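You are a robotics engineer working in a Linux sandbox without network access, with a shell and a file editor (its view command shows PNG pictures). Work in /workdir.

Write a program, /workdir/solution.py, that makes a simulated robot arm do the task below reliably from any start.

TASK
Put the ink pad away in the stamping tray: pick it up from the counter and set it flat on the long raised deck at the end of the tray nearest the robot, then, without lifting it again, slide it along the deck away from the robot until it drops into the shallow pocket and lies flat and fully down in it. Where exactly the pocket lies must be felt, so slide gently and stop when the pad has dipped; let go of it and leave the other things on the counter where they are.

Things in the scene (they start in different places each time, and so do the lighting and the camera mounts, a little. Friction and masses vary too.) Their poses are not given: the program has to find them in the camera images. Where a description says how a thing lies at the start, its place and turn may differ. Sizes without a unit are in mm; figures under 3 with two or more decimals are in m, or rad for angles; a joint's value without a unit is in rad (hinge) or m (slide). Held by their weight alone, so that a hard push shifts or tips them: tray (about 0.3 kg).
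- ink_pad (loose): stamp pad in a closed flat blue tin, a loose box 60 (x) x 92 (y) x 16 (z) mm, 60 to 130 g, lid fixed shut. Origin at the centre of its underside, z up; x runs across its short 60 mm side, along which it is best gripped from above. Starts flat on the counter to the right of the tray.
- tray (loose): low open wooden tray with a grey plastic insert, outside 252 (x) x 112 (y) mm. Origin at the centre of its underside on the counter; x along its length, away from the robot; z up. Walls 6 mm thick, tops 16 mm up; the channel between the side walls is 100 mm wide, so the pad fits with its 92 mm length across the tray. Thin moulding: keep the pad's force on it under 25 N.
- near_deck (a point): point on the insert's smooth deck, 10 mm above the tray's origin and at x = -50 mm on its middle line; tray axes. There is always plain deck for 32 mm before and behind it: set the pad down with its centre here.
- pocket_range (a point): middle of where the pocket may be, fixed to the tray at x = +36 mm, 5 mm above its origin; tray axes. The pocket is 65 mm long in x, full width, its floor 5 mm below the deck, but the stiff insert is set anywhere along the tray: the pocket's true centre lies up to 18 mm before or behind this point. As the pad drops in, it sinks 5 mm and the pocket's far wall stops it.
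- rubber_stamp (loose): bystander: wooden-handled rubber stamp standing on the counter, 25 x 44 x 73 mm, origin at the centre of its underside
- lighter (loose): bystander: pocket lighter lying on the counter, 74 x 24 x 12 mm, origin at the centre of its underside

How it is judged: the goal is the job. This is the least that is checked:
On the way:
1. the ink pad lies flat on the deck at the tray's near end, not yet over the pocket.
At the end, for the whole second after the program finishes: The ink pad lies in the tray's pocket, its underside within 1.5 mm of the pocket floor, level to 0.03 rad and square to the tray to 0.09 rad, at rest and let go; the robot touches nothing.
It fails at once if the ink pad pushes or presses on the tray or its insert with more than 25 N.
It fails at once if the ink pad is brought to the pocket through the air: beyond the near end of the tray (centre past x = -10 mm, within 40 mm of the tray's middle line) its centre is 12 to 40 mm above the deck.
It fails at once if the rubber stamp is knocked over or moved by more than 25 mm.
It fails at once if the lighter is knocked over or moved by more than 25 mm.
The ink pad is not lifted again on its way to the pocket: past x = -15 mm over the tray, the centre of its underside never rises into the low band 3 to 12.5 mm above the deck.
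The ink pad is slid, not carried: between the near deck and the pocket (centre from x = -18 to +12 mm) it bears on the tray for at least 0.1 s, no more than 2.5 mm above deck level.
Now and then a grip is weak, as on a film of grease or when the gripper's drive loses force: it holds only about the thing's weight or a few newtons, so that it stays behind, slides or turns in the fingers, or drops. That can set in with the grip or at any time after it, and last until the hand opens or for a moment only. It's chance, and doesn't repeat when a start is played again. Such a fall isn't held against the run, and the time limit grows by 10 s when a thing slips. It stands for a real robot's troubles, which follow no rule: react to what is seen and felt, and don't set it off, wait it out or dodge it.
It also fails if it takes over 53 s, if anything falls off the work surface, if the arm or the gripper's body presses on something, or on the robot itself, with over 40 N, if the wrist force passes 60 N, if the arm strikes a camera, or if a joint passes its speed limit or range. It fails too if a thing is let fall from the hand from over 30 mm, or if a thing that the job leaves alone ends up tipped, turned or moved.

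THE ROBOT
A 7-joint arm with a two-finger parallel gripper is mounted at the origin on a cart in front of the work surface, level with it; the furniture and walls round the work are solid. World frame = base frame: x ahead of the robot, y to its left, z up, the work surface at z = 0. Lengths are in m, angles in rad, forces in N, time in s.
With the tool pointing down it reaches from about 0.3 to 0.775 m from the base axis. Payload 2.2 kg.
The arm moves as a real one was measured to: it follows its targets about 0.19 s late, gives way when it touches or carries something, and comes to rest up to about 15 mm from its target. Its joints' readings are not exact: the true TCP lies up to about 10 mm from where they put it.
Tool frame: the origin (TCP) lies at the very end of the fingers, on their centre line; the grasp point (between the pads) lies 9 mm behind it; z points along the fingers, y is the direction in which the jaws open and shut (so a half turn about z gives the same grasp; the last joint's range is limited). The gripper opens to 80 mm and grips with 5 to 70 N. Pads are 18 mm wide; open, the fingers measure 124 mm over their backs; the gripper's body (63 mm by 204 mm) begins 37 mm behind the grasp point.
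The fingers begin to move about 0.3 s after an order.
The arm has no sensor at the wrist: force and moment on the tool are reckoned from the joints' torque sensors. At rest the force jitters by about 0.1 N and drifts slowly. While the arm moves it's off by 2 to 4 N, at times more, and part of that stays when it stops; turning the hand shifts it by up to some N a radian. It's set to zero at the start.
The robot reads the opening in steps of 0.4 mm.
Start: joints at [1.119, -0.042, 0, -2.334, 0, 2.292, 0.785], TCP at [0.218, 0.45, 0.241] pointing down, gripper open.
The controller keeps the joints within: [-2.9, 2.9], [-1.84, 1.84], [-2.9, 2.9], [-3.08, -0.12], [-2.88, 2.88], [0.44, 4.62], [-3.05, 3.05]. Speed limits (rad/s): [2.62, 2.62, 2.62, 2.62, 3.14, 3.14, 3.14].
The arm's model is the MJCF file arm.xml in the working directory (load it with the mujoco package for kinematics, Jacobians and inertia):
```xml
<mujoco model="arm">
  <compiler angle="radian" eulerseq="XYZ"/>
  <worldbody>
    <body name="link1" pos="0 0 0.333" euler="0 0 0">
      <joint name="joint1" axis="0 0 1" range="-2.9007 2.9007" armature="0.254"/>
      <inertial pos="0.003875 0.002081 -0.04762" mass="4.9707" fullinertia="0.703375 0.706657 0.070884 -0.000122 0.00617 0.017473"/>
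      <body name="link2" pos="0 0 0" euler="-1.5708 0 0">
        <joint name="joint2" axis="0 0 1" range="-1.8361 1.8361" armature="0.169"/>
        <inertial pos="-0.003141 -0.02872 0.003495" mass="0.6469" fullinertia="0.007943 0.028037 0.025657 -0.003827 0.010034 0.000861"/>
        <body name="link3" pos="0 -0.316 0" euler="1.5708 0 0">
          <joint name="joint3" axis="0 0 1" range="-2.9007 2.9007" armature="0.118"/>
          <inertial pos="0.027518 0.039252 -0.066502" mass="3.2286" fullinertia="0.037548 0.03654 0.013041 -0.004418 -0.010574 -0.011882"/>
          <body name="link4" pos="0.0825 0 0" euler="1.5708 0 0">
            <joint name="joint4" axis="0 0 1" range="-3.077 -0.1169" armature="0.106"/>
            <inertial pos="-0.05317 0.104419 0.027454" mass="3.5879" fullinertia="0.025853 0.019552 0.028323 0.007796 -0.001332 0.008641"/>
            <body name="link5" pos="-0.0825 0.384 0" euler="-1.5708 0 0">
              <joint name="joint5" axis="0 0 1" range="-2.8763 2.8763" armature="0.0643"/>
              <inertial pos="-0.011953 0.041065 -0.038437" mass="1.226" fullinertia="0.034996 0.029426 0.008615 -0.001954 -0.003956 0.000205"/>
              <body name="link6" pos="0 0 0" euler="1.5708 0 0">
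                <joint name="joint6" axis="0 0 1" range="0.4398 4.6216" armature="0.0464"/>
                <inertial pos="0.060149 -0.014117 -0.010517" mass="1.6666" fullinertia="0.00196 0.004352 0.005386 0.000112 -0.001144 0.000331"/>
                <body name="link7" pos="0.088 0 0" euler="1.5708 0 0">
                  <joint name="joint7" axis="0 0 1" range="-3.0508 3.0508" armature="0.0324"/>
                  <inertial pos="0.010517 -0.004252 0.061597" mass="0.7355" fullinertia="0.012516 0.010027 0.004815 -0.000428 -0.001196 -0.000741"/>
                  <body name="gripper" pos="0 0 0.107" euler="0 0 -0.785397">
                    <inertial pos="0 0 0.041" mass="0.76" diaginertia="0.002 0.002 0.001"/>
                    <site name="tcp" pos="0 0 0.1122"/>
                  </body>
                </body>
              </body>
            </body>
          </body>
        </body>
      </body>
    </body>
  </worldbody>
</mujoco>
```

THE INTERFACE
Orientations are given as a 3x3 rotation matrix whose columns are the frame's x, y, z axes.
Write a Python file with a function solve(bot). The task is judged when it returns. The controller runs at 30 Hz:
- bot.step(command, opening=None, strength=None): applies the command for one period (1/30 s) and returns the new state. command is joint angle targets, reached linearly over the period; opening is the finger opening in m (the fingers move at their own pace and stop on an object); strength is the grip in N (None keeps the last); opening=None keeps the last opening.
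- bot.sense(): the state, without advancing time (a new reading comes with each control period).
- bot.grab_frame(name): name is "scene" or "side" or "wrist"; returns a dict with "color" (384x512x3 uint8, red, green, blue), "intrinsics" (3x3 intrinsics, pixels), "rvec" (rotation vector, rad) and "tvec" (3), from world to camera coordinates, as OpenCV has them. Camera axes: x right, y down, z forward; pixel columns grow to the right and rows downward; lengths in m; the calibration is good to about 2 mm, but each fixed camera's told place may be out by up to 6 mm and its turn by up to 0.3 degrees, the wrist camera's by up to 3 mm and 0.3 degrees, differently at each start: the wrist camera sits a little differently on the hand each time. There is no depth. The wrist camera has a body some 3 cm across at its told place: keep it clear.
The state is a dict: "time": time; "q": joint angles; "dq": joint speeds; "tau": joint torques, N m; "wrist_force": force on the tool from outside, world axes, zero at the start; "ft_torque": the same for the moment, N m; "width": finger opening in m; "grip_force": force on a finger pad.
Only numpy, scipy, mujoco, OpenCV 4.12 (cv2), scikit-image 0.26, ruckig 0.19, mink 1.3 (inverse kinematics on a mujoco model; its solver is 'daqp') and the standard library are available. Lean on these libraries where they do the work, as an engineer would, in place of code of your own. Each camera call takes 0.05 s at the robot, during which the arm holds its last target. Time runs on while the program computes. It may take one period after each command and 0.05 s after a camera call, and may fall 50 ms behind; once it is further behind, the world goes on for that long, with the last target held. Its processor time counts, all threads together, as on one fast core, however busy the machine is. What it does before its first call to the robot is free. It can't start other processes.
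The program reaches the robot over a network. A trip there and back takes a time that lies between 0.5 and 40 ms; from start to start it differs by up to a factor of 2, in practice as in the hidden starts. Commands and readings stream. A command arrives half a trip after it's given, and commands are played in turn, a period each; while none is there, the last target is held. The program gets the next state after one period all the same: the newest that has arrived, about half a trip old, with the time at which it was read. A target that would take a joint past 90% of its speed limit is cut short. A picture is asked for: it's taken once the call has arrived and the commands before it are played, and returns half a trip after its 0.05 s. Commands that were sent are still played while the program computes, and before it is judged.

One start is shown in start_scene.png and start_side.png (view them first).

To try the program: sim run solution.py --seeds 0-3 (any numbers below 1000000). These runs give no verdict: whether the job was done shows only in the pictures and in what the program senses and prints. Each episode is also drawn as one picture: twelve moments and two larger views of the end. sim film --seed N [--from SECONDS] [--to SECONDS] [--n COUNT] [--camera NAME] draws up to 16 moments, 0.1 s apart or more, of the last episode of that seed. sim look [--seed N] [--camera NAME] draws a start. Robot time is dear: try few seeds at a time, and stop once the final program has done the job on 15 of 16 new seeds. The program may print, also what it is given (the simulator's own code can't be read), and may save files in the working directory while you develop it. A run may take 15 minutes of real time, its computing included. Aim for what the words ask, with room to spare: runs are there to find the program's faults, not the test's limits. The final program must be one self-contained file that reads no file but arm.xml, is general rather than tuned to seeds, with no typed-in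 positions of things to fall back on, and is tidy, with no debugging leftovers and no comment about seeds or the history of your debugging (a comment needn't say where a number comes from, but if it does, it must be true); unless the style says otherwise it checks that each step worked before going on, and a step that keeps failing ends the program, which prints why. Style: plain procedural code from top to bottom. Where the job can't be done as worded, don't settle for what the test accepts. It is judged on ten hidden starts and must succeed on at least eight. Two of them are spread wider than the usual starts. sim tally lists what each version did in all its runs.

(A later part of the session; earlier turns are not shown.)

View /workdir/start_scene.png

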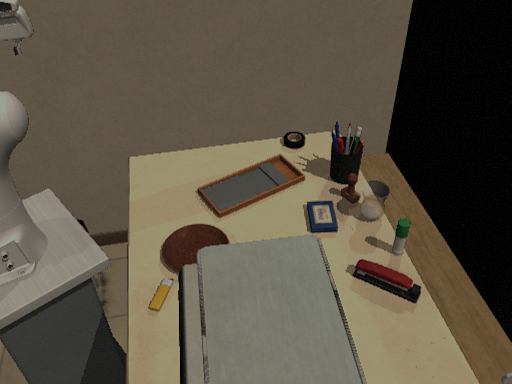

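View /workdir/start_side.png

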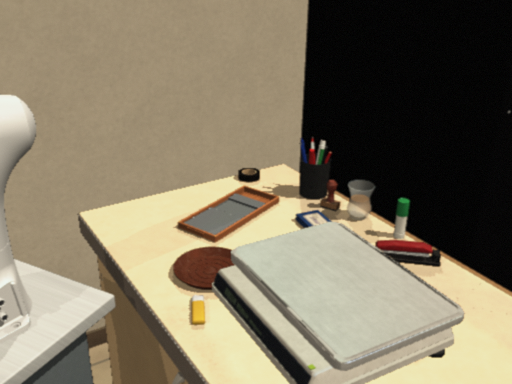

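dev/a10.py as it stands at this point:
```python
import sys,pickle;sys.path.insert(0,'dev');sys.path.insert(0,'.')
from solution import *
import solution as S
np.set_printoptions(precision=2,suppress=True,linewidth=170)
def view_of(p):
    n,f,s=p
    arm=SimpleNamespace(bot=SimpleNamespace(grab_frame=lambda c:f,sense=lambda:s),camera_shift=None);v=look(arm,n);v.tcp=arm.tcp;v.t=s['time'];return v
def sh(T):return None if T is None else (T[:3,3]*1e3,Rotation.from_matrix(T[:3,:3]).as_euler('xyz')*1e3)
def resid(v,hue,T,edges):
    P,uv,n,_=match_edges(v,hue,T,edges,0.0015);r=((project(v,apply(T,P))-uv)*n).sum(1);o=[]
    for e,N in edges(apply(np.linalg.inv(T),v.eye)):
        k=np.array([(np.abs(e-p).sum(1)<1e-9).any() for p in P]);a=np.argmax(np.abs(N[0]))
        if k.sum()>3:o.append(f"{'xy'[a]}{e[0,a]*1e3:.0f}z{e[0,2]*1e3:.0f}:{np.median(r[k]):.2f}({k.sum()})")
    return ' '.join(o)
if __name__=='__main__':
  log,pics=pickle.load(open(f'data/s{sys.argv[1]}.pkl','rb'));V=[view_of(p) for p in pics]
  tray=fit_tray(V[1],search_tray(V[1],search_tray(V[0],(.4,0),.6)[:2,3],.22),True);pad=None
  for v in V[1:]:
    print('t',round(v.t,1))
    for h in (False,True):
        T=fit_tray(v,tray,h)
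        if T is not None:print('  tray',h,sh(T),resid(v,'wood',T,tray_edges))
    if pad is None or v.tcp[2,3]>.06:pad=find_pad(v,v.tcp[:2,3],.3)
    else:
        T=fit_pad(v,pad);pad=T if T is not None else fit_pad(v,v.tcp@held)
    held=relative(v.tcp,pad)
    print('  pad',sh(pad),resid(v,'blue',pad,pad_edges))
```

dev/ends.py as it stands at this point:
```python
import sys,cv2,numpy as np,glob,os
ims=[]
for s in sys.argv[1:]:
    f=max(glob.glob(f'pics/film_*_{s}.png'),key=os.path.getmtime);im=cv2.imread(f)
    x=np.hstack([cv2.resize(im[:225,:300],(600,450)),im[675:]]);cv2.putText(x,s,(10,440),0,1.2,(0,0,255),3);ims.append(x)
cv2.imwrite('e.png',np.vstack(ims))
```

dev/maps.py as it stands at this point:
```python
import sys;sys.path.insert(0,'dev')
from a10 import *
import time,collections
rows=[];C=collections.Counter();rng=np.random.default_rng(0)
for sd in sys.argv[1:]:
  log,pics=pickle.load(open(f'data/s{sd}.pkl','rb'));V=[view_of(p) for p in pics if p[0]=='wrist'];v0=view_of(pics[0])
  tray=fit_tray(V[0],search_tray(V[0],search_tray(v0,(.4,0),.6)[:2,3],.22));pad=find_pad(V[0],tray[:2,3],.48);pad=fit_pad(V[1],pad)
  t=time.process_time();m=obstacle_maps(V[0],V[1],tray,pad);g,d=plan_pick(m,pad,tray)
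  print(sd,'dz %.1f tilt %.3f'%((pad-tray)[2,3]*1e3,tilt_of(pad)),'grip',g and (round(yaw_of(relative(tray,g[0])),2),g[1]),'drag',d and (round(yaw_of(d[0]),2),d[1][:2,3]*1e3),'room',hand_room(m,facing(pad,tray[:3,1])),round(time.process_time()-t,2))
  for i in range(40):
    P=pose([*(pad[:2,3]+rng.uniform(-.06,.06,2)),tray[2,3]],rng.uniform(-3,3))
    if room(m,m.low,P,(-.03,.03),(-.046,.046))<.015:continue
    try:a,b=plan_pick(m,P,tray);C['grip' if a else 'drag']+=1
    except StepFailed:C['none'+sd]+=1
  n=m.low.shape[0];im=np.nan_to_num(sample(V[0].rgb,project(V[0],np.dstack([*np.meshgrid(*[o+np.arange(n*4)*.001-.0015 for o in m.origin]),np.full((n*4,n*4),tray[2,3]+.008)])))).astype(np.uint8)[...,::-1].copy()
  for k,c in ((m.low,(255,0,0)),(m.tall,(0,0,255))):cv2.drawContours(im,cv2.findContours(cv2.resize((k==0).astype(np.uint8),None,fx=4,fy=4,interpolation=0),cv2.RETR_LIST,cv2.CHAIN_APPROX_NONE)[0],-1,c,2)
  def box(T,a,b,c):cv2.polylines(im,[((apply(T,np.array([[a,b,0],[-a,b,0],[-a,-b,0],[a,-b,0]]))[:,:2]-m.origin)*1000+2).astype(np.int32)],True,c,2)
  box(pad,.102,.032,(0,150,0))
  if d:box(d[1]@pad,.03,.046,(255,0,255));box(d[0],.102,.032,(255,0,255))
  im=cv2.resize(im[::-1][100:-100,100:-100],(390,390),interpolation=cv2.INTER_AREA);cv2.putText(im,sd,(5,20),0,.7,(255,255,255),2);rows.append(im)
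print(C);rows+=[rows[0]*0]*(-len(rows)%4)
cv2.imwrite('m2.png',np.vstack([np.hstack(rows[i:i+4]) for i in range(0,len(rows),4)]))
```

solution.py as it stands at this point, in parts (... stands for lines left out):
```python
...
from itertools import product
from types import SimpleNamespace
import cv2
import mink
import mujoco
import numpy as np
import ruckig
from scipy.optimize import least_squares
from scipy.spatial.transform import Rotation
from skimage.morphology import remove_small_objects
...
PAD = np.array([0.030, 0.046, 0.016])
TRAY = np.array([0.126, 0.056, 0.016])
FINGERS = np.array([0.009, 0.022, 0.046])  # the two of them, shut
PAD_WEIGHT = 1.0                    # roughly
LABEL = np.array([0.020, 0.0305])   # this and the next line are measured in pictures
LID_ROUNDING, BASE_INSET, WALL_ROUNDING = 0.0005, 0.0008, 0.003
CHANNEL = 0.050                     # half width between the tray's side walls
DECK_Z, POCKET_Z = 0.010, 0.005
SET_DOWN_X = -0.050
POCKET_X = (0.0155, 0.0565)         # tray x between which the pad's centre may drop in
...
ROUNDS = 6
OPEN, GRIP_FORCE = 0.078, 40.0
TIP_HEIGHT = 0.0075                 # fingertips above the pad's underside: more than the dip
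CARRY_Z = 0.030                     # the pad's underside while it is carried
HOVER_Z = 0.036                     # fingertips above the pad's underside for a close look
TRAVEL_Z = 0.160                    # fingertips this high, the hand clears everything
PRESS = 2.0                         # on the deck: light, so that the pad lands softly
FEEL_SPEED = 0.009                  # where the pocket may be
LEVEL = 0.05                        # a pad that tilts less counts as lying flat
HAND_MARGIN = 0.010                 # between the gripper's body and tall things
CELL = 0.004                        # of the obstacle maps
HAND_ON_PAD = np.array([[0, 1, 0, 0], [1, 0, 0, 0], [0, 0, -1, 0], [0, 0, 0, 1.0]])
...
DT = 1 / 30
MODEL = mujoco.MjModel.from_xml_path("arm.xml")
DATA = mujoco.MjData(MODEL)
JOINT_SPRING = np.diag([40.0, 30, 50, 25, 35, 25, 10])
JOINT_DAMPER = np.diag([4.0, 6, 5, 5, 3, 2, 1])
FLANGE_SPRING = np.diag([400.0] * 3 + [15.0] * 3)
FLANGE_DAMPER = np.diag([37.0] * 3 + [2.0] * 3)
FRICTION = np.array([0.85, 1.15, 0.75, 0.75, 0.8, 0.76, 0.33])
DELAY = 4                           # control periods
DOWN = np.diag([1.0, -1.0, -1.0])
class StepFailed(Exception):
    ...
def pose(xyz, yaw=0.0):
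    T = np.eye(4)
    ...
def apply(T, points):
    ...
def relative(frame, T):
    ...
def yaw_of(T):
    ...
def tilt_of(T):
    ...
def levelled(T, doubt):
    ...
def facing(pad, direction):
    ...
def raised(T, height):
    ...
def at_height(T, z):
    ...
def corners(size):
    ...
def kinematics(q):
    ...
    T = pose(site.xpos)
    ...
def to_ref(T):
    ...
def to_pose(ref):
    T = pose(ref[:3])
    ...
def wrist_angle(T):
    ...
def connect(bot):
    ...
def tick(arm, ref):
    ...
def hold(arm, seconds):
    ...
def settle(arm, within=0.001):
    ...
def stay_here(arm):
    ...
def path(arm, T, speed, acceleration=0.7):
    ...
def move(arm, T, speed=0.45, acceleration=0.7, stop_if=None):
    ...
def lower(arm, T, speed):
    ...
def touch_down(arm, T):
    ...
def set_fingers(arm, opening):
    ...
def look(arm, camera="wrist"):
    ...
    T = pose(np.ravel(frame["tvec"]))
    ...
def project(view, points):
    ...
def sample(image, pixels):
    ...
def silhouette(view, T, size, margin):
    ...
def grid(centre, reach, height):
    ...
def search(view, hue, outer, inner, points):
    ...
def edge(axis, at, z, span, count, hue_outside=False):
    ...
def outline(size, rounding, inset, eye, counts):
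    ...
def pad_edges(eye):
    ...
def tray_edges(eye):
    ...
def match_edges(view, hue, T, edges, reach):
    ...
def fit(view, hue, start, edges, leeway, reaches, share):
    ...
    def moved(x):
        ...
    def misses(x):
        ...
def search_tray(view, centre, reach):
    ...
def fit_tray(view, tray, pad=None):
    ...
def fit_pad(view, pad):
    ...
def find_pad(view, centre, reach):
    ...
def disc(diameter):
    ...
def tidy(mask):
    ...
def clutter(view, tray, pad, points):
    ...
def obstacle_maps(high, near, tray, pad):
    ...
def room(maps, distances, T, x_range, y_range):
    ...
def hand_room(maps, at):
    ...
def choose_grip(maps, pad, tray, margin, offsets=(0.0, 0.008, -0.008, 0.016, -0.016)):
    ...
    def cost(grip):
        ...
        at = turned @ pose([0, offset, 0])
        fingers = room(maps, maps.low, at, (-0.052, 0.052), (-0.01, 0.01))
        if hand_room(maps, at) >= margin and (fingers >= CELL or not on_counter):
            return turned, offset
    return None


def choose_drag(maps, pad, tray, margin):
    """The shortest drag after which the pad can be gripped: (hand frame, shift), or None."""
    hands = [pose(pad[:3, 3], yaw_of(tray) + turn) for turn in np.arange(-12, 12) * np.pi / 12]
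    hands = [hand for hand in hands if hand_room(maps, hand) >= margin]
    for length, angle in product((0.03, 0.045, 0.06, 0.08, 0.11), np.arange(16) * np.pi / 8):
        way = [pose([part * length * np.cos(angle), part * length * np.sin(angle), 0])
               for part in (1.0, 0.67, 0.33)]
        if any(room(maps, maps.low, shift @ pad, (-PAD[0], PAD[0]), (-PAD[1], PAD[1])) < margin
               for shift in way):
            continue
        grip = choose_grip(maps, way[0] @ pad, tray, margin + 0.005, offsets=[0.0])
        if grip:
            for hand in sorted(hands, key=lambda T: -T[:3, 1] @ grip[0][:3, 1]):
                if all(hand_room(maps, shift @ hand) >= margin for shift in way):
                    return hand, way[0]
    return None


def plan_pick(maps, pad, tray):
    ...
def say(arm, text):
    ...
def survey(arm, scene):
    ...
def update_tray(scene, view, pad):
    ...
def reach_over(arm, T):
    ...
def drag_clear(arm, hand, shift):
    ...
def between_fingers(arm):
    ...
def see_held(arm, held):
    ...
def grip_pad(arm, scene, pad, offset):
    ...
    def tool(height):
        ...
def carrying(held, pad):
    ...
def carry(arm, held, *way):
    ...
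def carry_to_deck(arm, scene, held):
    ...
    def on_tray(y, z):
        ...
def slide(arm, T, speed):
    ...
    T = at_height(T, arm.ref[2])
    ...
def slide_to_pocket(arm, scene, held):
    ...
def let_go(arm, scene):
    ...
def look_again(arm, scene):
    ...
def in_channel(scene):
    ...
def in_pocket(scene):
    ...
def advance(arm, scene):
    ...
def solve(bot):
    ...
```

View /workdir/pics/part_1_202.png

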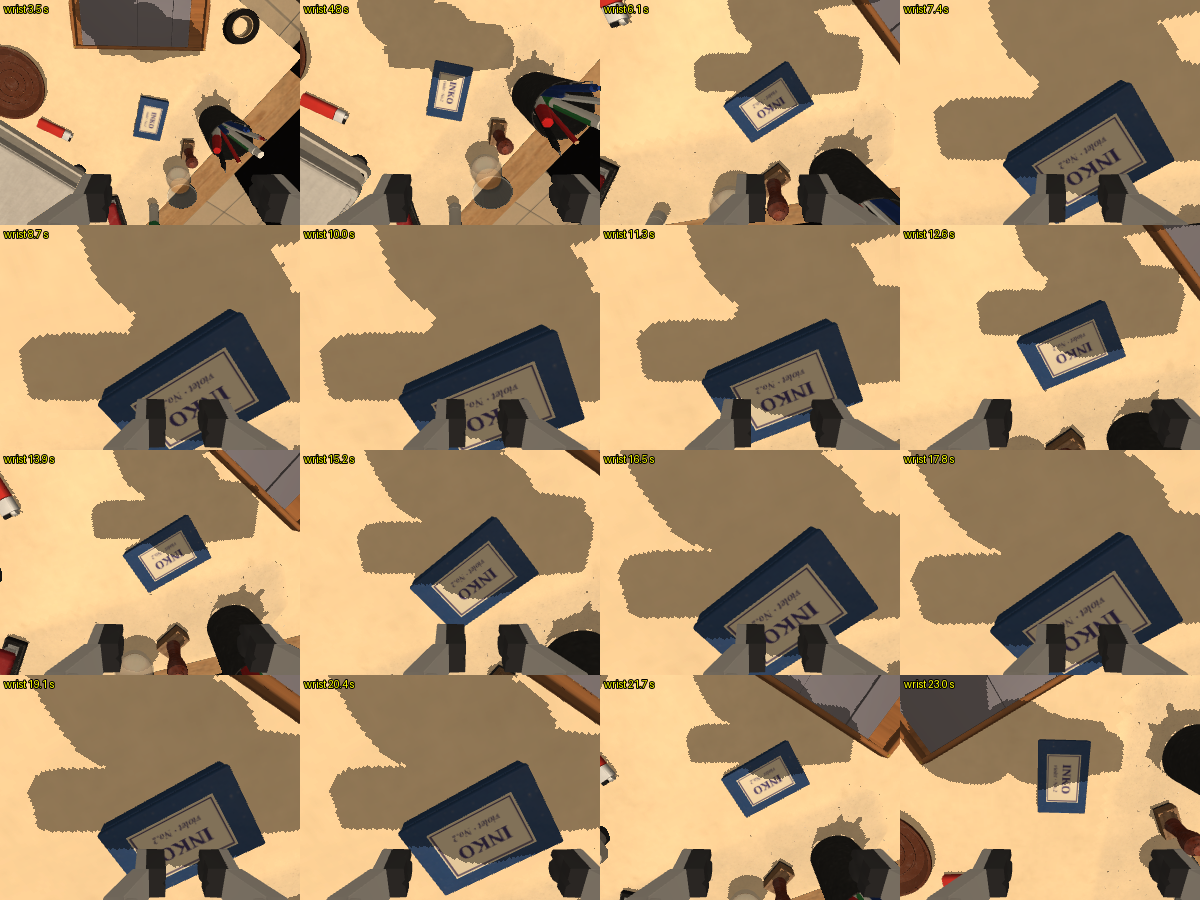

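```bash
cd /workdir && python - <<'E'
s=open('solution.py').read()
old=s[s.index('def choose_drag'):s.index('        way = [pose([part')]
new='''def choose_drag(maps, pad, tray, margin):
    """The shortest drag after which the pad can be gripped: (hand frame, shift), or None.

    A dragged pad may turn a little, so a place with room to spare for that is sought first."""
    hands = [pose(pad[:3, 3], yaw_of(tray) + turn) for turn in np.arange(-12, 12) * np.pi / 12]
    hands = [hand for hand in hands if hand_room(maps, hand) >= margin]
    lengths, angles = (0.03, 0.045, 0.06, 0.08, 0.11), np.arange(16) * np.pi / 8
    for spare, length, angle in product((0.022, 0.005), lengths, angles):
'''
s=s.replace(old,new).replace("margin + 0.005, offsets=[0.0])","margin + spare, offsets=[0.0])")
open('solution.py','w').write(s)
E
python dev/maps.py 4 11 12 21 38 9 7 8; cat > dev/a26.py <<'E'
import sys;sys.path.insert(0,'dev')
from a10 import *
import v13,collections,time
rng=np.random.default_rng(0);C=collections.Counter();tm=0
for sd in sys.argv[1:]:
  log,pics=pickle.load(open(f'data/s{sd}.pkl','rb'));V=[view_of(p) for p in pics if p[0]=='wrist'];v0=view_of(pics[0])
  tray=fit_tray(V[0],search_tray(V[0],search_tray(v0,(.4,0),.6)[:2,3],.22));pad=find_pad(V[0],tray[:2,3],.48);pad=fit_pad(V[1],pad)
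  m=obstacle_maps(V[0],V[1],tray,pad)
  for i in range(25):
    P=pose([*(pad[:2,3]+rng.uniform(-.04,.04,2)),tray[2,3]],rng.uniform(-3,3))
    if room(m,m.low,P,(-.03,.03),(-.046,.046))<.02:continue
    for name,M in (('old',v13),('new',S)):
      t=time.process_time()
      try:g,d=M.plan_pick(m,P,tray)
      except Exception:C[name,'none']+=1;continue
      tm=max(tm,time.process_time()-t)
      if not d:continue
      for k in range(4):
        Q=pose([*rng.uniform(-.008,.008,2),0])@d[1]@P@pose([0,0,0],rng.uniform(-.25,.25))
        C[name,'grip' if choose_grip(m,Q,tray,HAND_MARGIN) else 'again']+=1
print(sorted(C.items()),tm)
E
python dev/a26.py 0 1 2 3 4 5 6 7 8 9 10 11 12 13 21 38 70
```

View /workdir/m2.png

```text
4 dz 1.9 tilt 0.000 grip None drag (np.float64(0.79), array([ 0., 80.])) room 0.0 0.23
11 dz 0.6 tilt 0.000 grip None drag (np.float64(-0.81), array([-31.82,  31.82])) room 0.0 0.18
12 dz 1.4 tilt 0.000 grip None drag (np.float64(0.32), array([-56.57,  56.57])) room 0.0 0.22
21 dz 1.2 tilt 0.000 grip None drag (np.float64(0.79), array([-60.,   0.])) room 0.0 0.22
38 dz 0.7 tilt 0.000 grip None drag (np.float64(1.09), array([ 0., 80.])) room 0.0 0.43
9 dz 1.3 tilt 0.000 grip (np.float64(-0.3), 0.016) drag None room 0.0 0.09
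7 dz 1.0 tilt 0.000 grip (np.float64(0.59), 0.016) drag None room 0.0066143423 0.14
8 dz 1.2 tilt 0.000 grip (np.float64(-0.65), -0.008) drag None room 0.007750001 0.15
Counter({'grip': 143, 'drag': 62, 'none4': 2, 'none38': 2, 'none21': 1})
[(('new', 'again'), 2), (('new', 'grip'), 338), (('new', 'none'), 1), (('old', 'again'), 8), (('old', 'grip'), 332), (('old', 'none'), 1)] 0.21217574900000002
```

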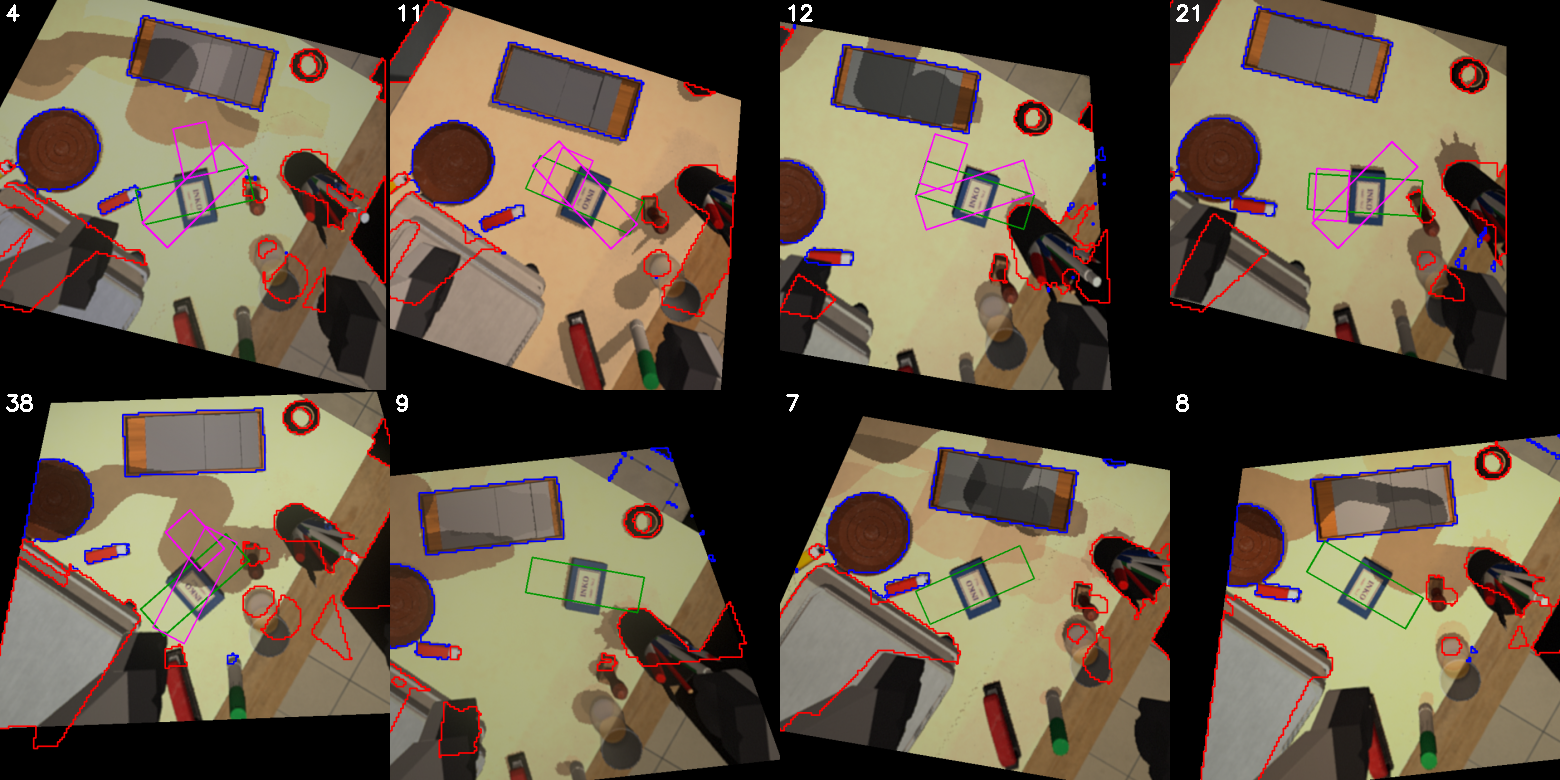

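```bash
cd /workdir && awk 'length>100' solution.py; sim run solution.py --seeds 300-303 && python dev/ends.py 300 301 302 303
```

View /workdir/e.png

```text
seed 300: ran (30.72 s, 0.31 s of it while the program computed)
  peaks (forces smoothed over 0.04 s; joint_speed as a share of its limit): {'wrist_N': 4.81, 'joint_speed': 0.48}
  printed:
      4.5 s  picking up the pad
     19.4 s  the pad is set down
     27.8 s  felt a dip
     29.4 s  done: the pad lies in the pocket at x = 43 mm, 4.3 mm below the deck
seed 301: ran (38.69 s, 0.33 s of it while the program computed)
  peaks (forces smoothed over 0.04 s; joint_speed as a share of its limit): {'wrist_N': 9.61, 'joint_speed': 0.53}
  printed:
      4.5 s  no room for the hand: drawing the pad clear of its neighbours
     13.6 s  picking up the pad
     27.0 s  the pad is set down
     35.7 s  felt a dip
     37.4 s  done: the pad lies in the pocket at x = 49 mm, 4.9 mm below the deck
seed 302: ran (29.5 s, 0.37 s of it while the program computed)
  peaks (forces smoothed over 0.04 s; joint_speed as a share of its limit): {'wrist_N': 4.61, 'joint_speed': 0.49}
  printed:
      4.7 s  picking up the pad
     20.3 s  the pad is set down
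     26.5 s  felt a dip
     28.1 s  done: the pad lies in the pocket at x = 24 mm, 3.8 mm below the deck
seed 303: ran (39.43 s, 0.41 s of it while the program computed)
  peaks (forces smoothed over 0.04 s; joint_speed as a share of its limit): {'wrist_N': 9.43, 'joint_speed': 0.47}
  printed:
      4.6 s  no room for the hand: drawing the pad clear of its neighbours
     13.5 s  picking up the pad
     27.8 s  the pad is set down
     36.5 s  felt a dip
     38.1 s  done: the pad lies in the pocket at x = 46 mm, 4.2 mm below the deck
seed 300 drawn, picture: /workdir/pics/film_36_300.png
seed 301 drawn, picture: /workdir/pics/film_36_301.png
seed 302 drawn, picture: /workdir/pics/film_36_302.png
seed 303 drawn, picture: /workdir/pics/film_36_303.png
4 run
```

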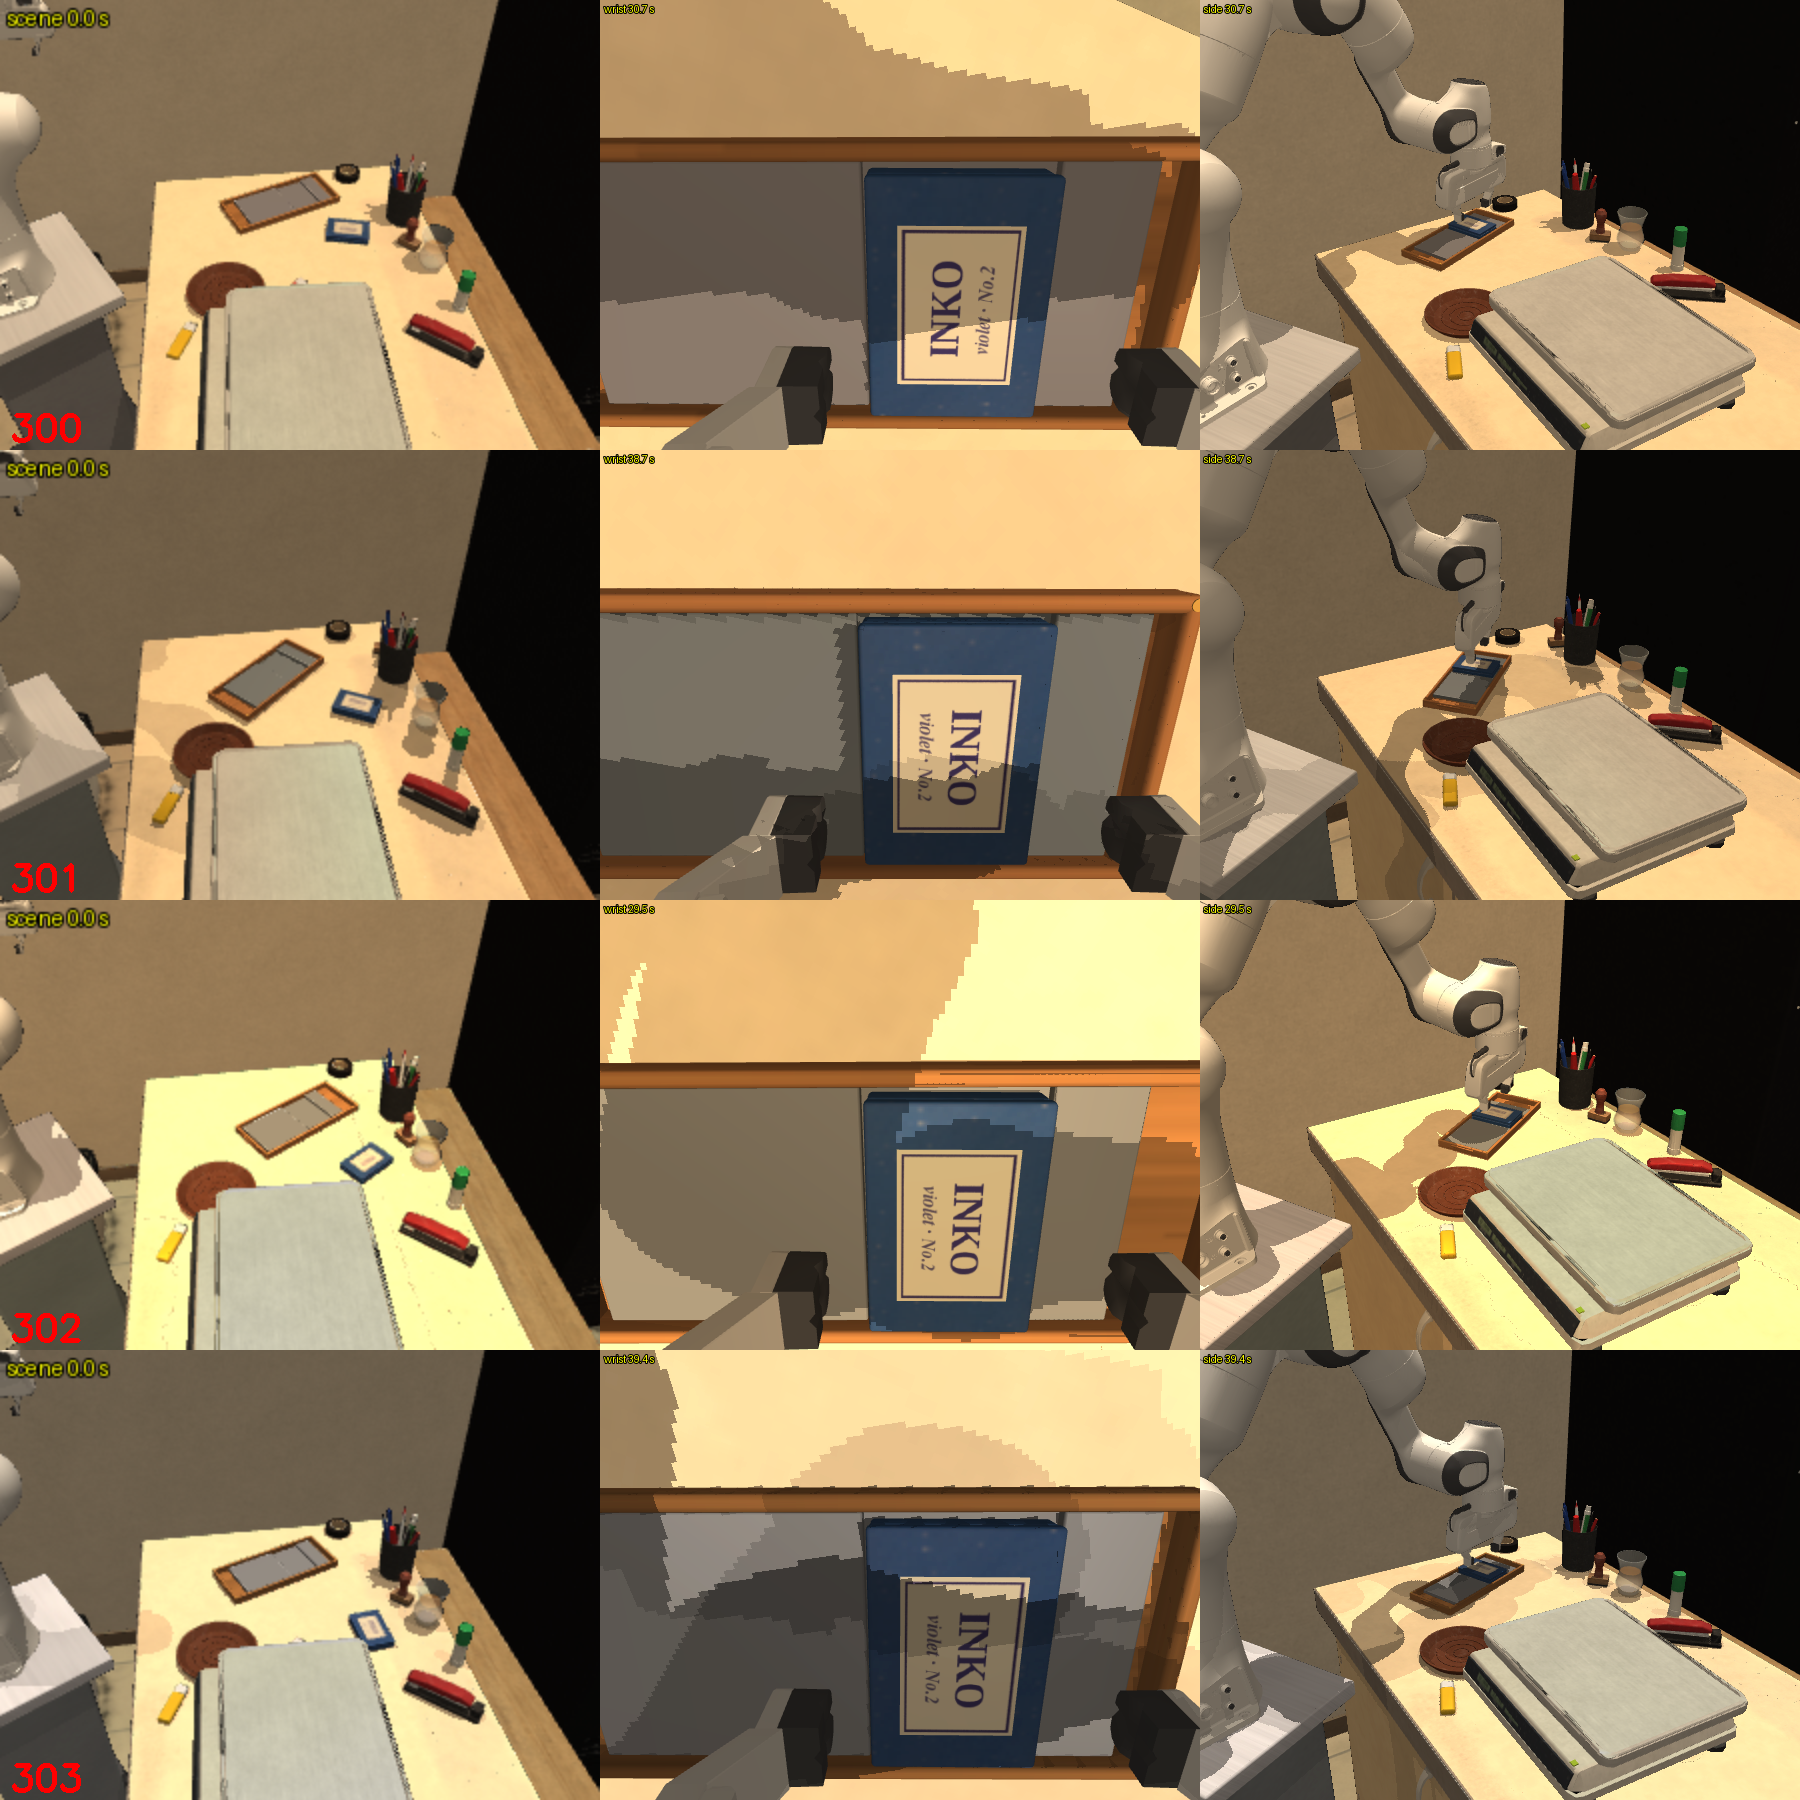

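```bash
cd /workdir && sim run solution.py --seeds 304-307 && python dev/ends.py 304 305 306 307
```

View /workdir/e.png

```text
seed 304: ran (28.79 s, 0.28 s of it while the program computed)
  peaks (forces smoothed over 0.04 s; joint_speed as a share of its limit): {'wrist_N': 5.39, 'joint_speed': 0.5}
  printed:
      4.5 s  picking up the pad
     19.6 s  the pad is set down
     25.8 s  felt a dip
     27.5 s  done: the pad lies in the pocket at x = 25 mm, 4.4 mm below the deck
seed 305: ran (33.23 s, 0.26 s of it while the program computed)
  peaks (forces smoothed over 0.04 s; joint_speed as a share of its limit): {'wrist_N': 5.66, 'joint_speed': 0.51}
  printed:
      4.4 s  picking up the pad
     11.7 s  the pad slipped out of the fingers
     14.1 s  picking up the pad
     24.5 s  the pad is set down
     30.3 s  felt a dip
     31.9 s  done: the pad lies in the pocket at x = 20 mm, 4.7 mm below the deck
seed 306: ran (41.29 s, 0.3 s of it while the program computed)
  peaks (forces smoothed over 0.04 s; joint_speed as a share of its limit): {'wrist_N': 9.49, 'joint_speed': 0.52}
  printed:
      4.7 s  no room for the hand: drawing the pad clear of its neighbours
     15.2 s  picking up the pad
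     29.1 s  the pad is set down
     38.3 s  felt a dip
     40.0 s  done: the pad lies in the pocket at x = 52 mm, 4.9 mm below the deck
seed 307: ran (38.61 s, 0.35 s of it while the program computed)
  peaks (forces smoothed over 0.04 s; joint_speed as a share of its limit): {'wrist_N': 9.34, 'joint_speed': 0.54}
  printed:
      4.6 s  no room for the hand: drawing the pad clear of its neighbours
     15.2 s  picking up the pad
     29.5 s  the pad is set down
     35.6 s  felt a dip
     37.3 s  done: the pad lies in the pocket at x = 26 mm, 4.4 mm below the deck
seed 304 drawn, picture: /workdir/pics/film_40_304.png
seed 305 drawn, picture: /workdir/pics/film_40_305.png
seed 306 drawn, picture: /workdir/pics/film_40_306.png
seed 307 drawn, picture: /workdir/pics/film_40_307.png
4 run
```

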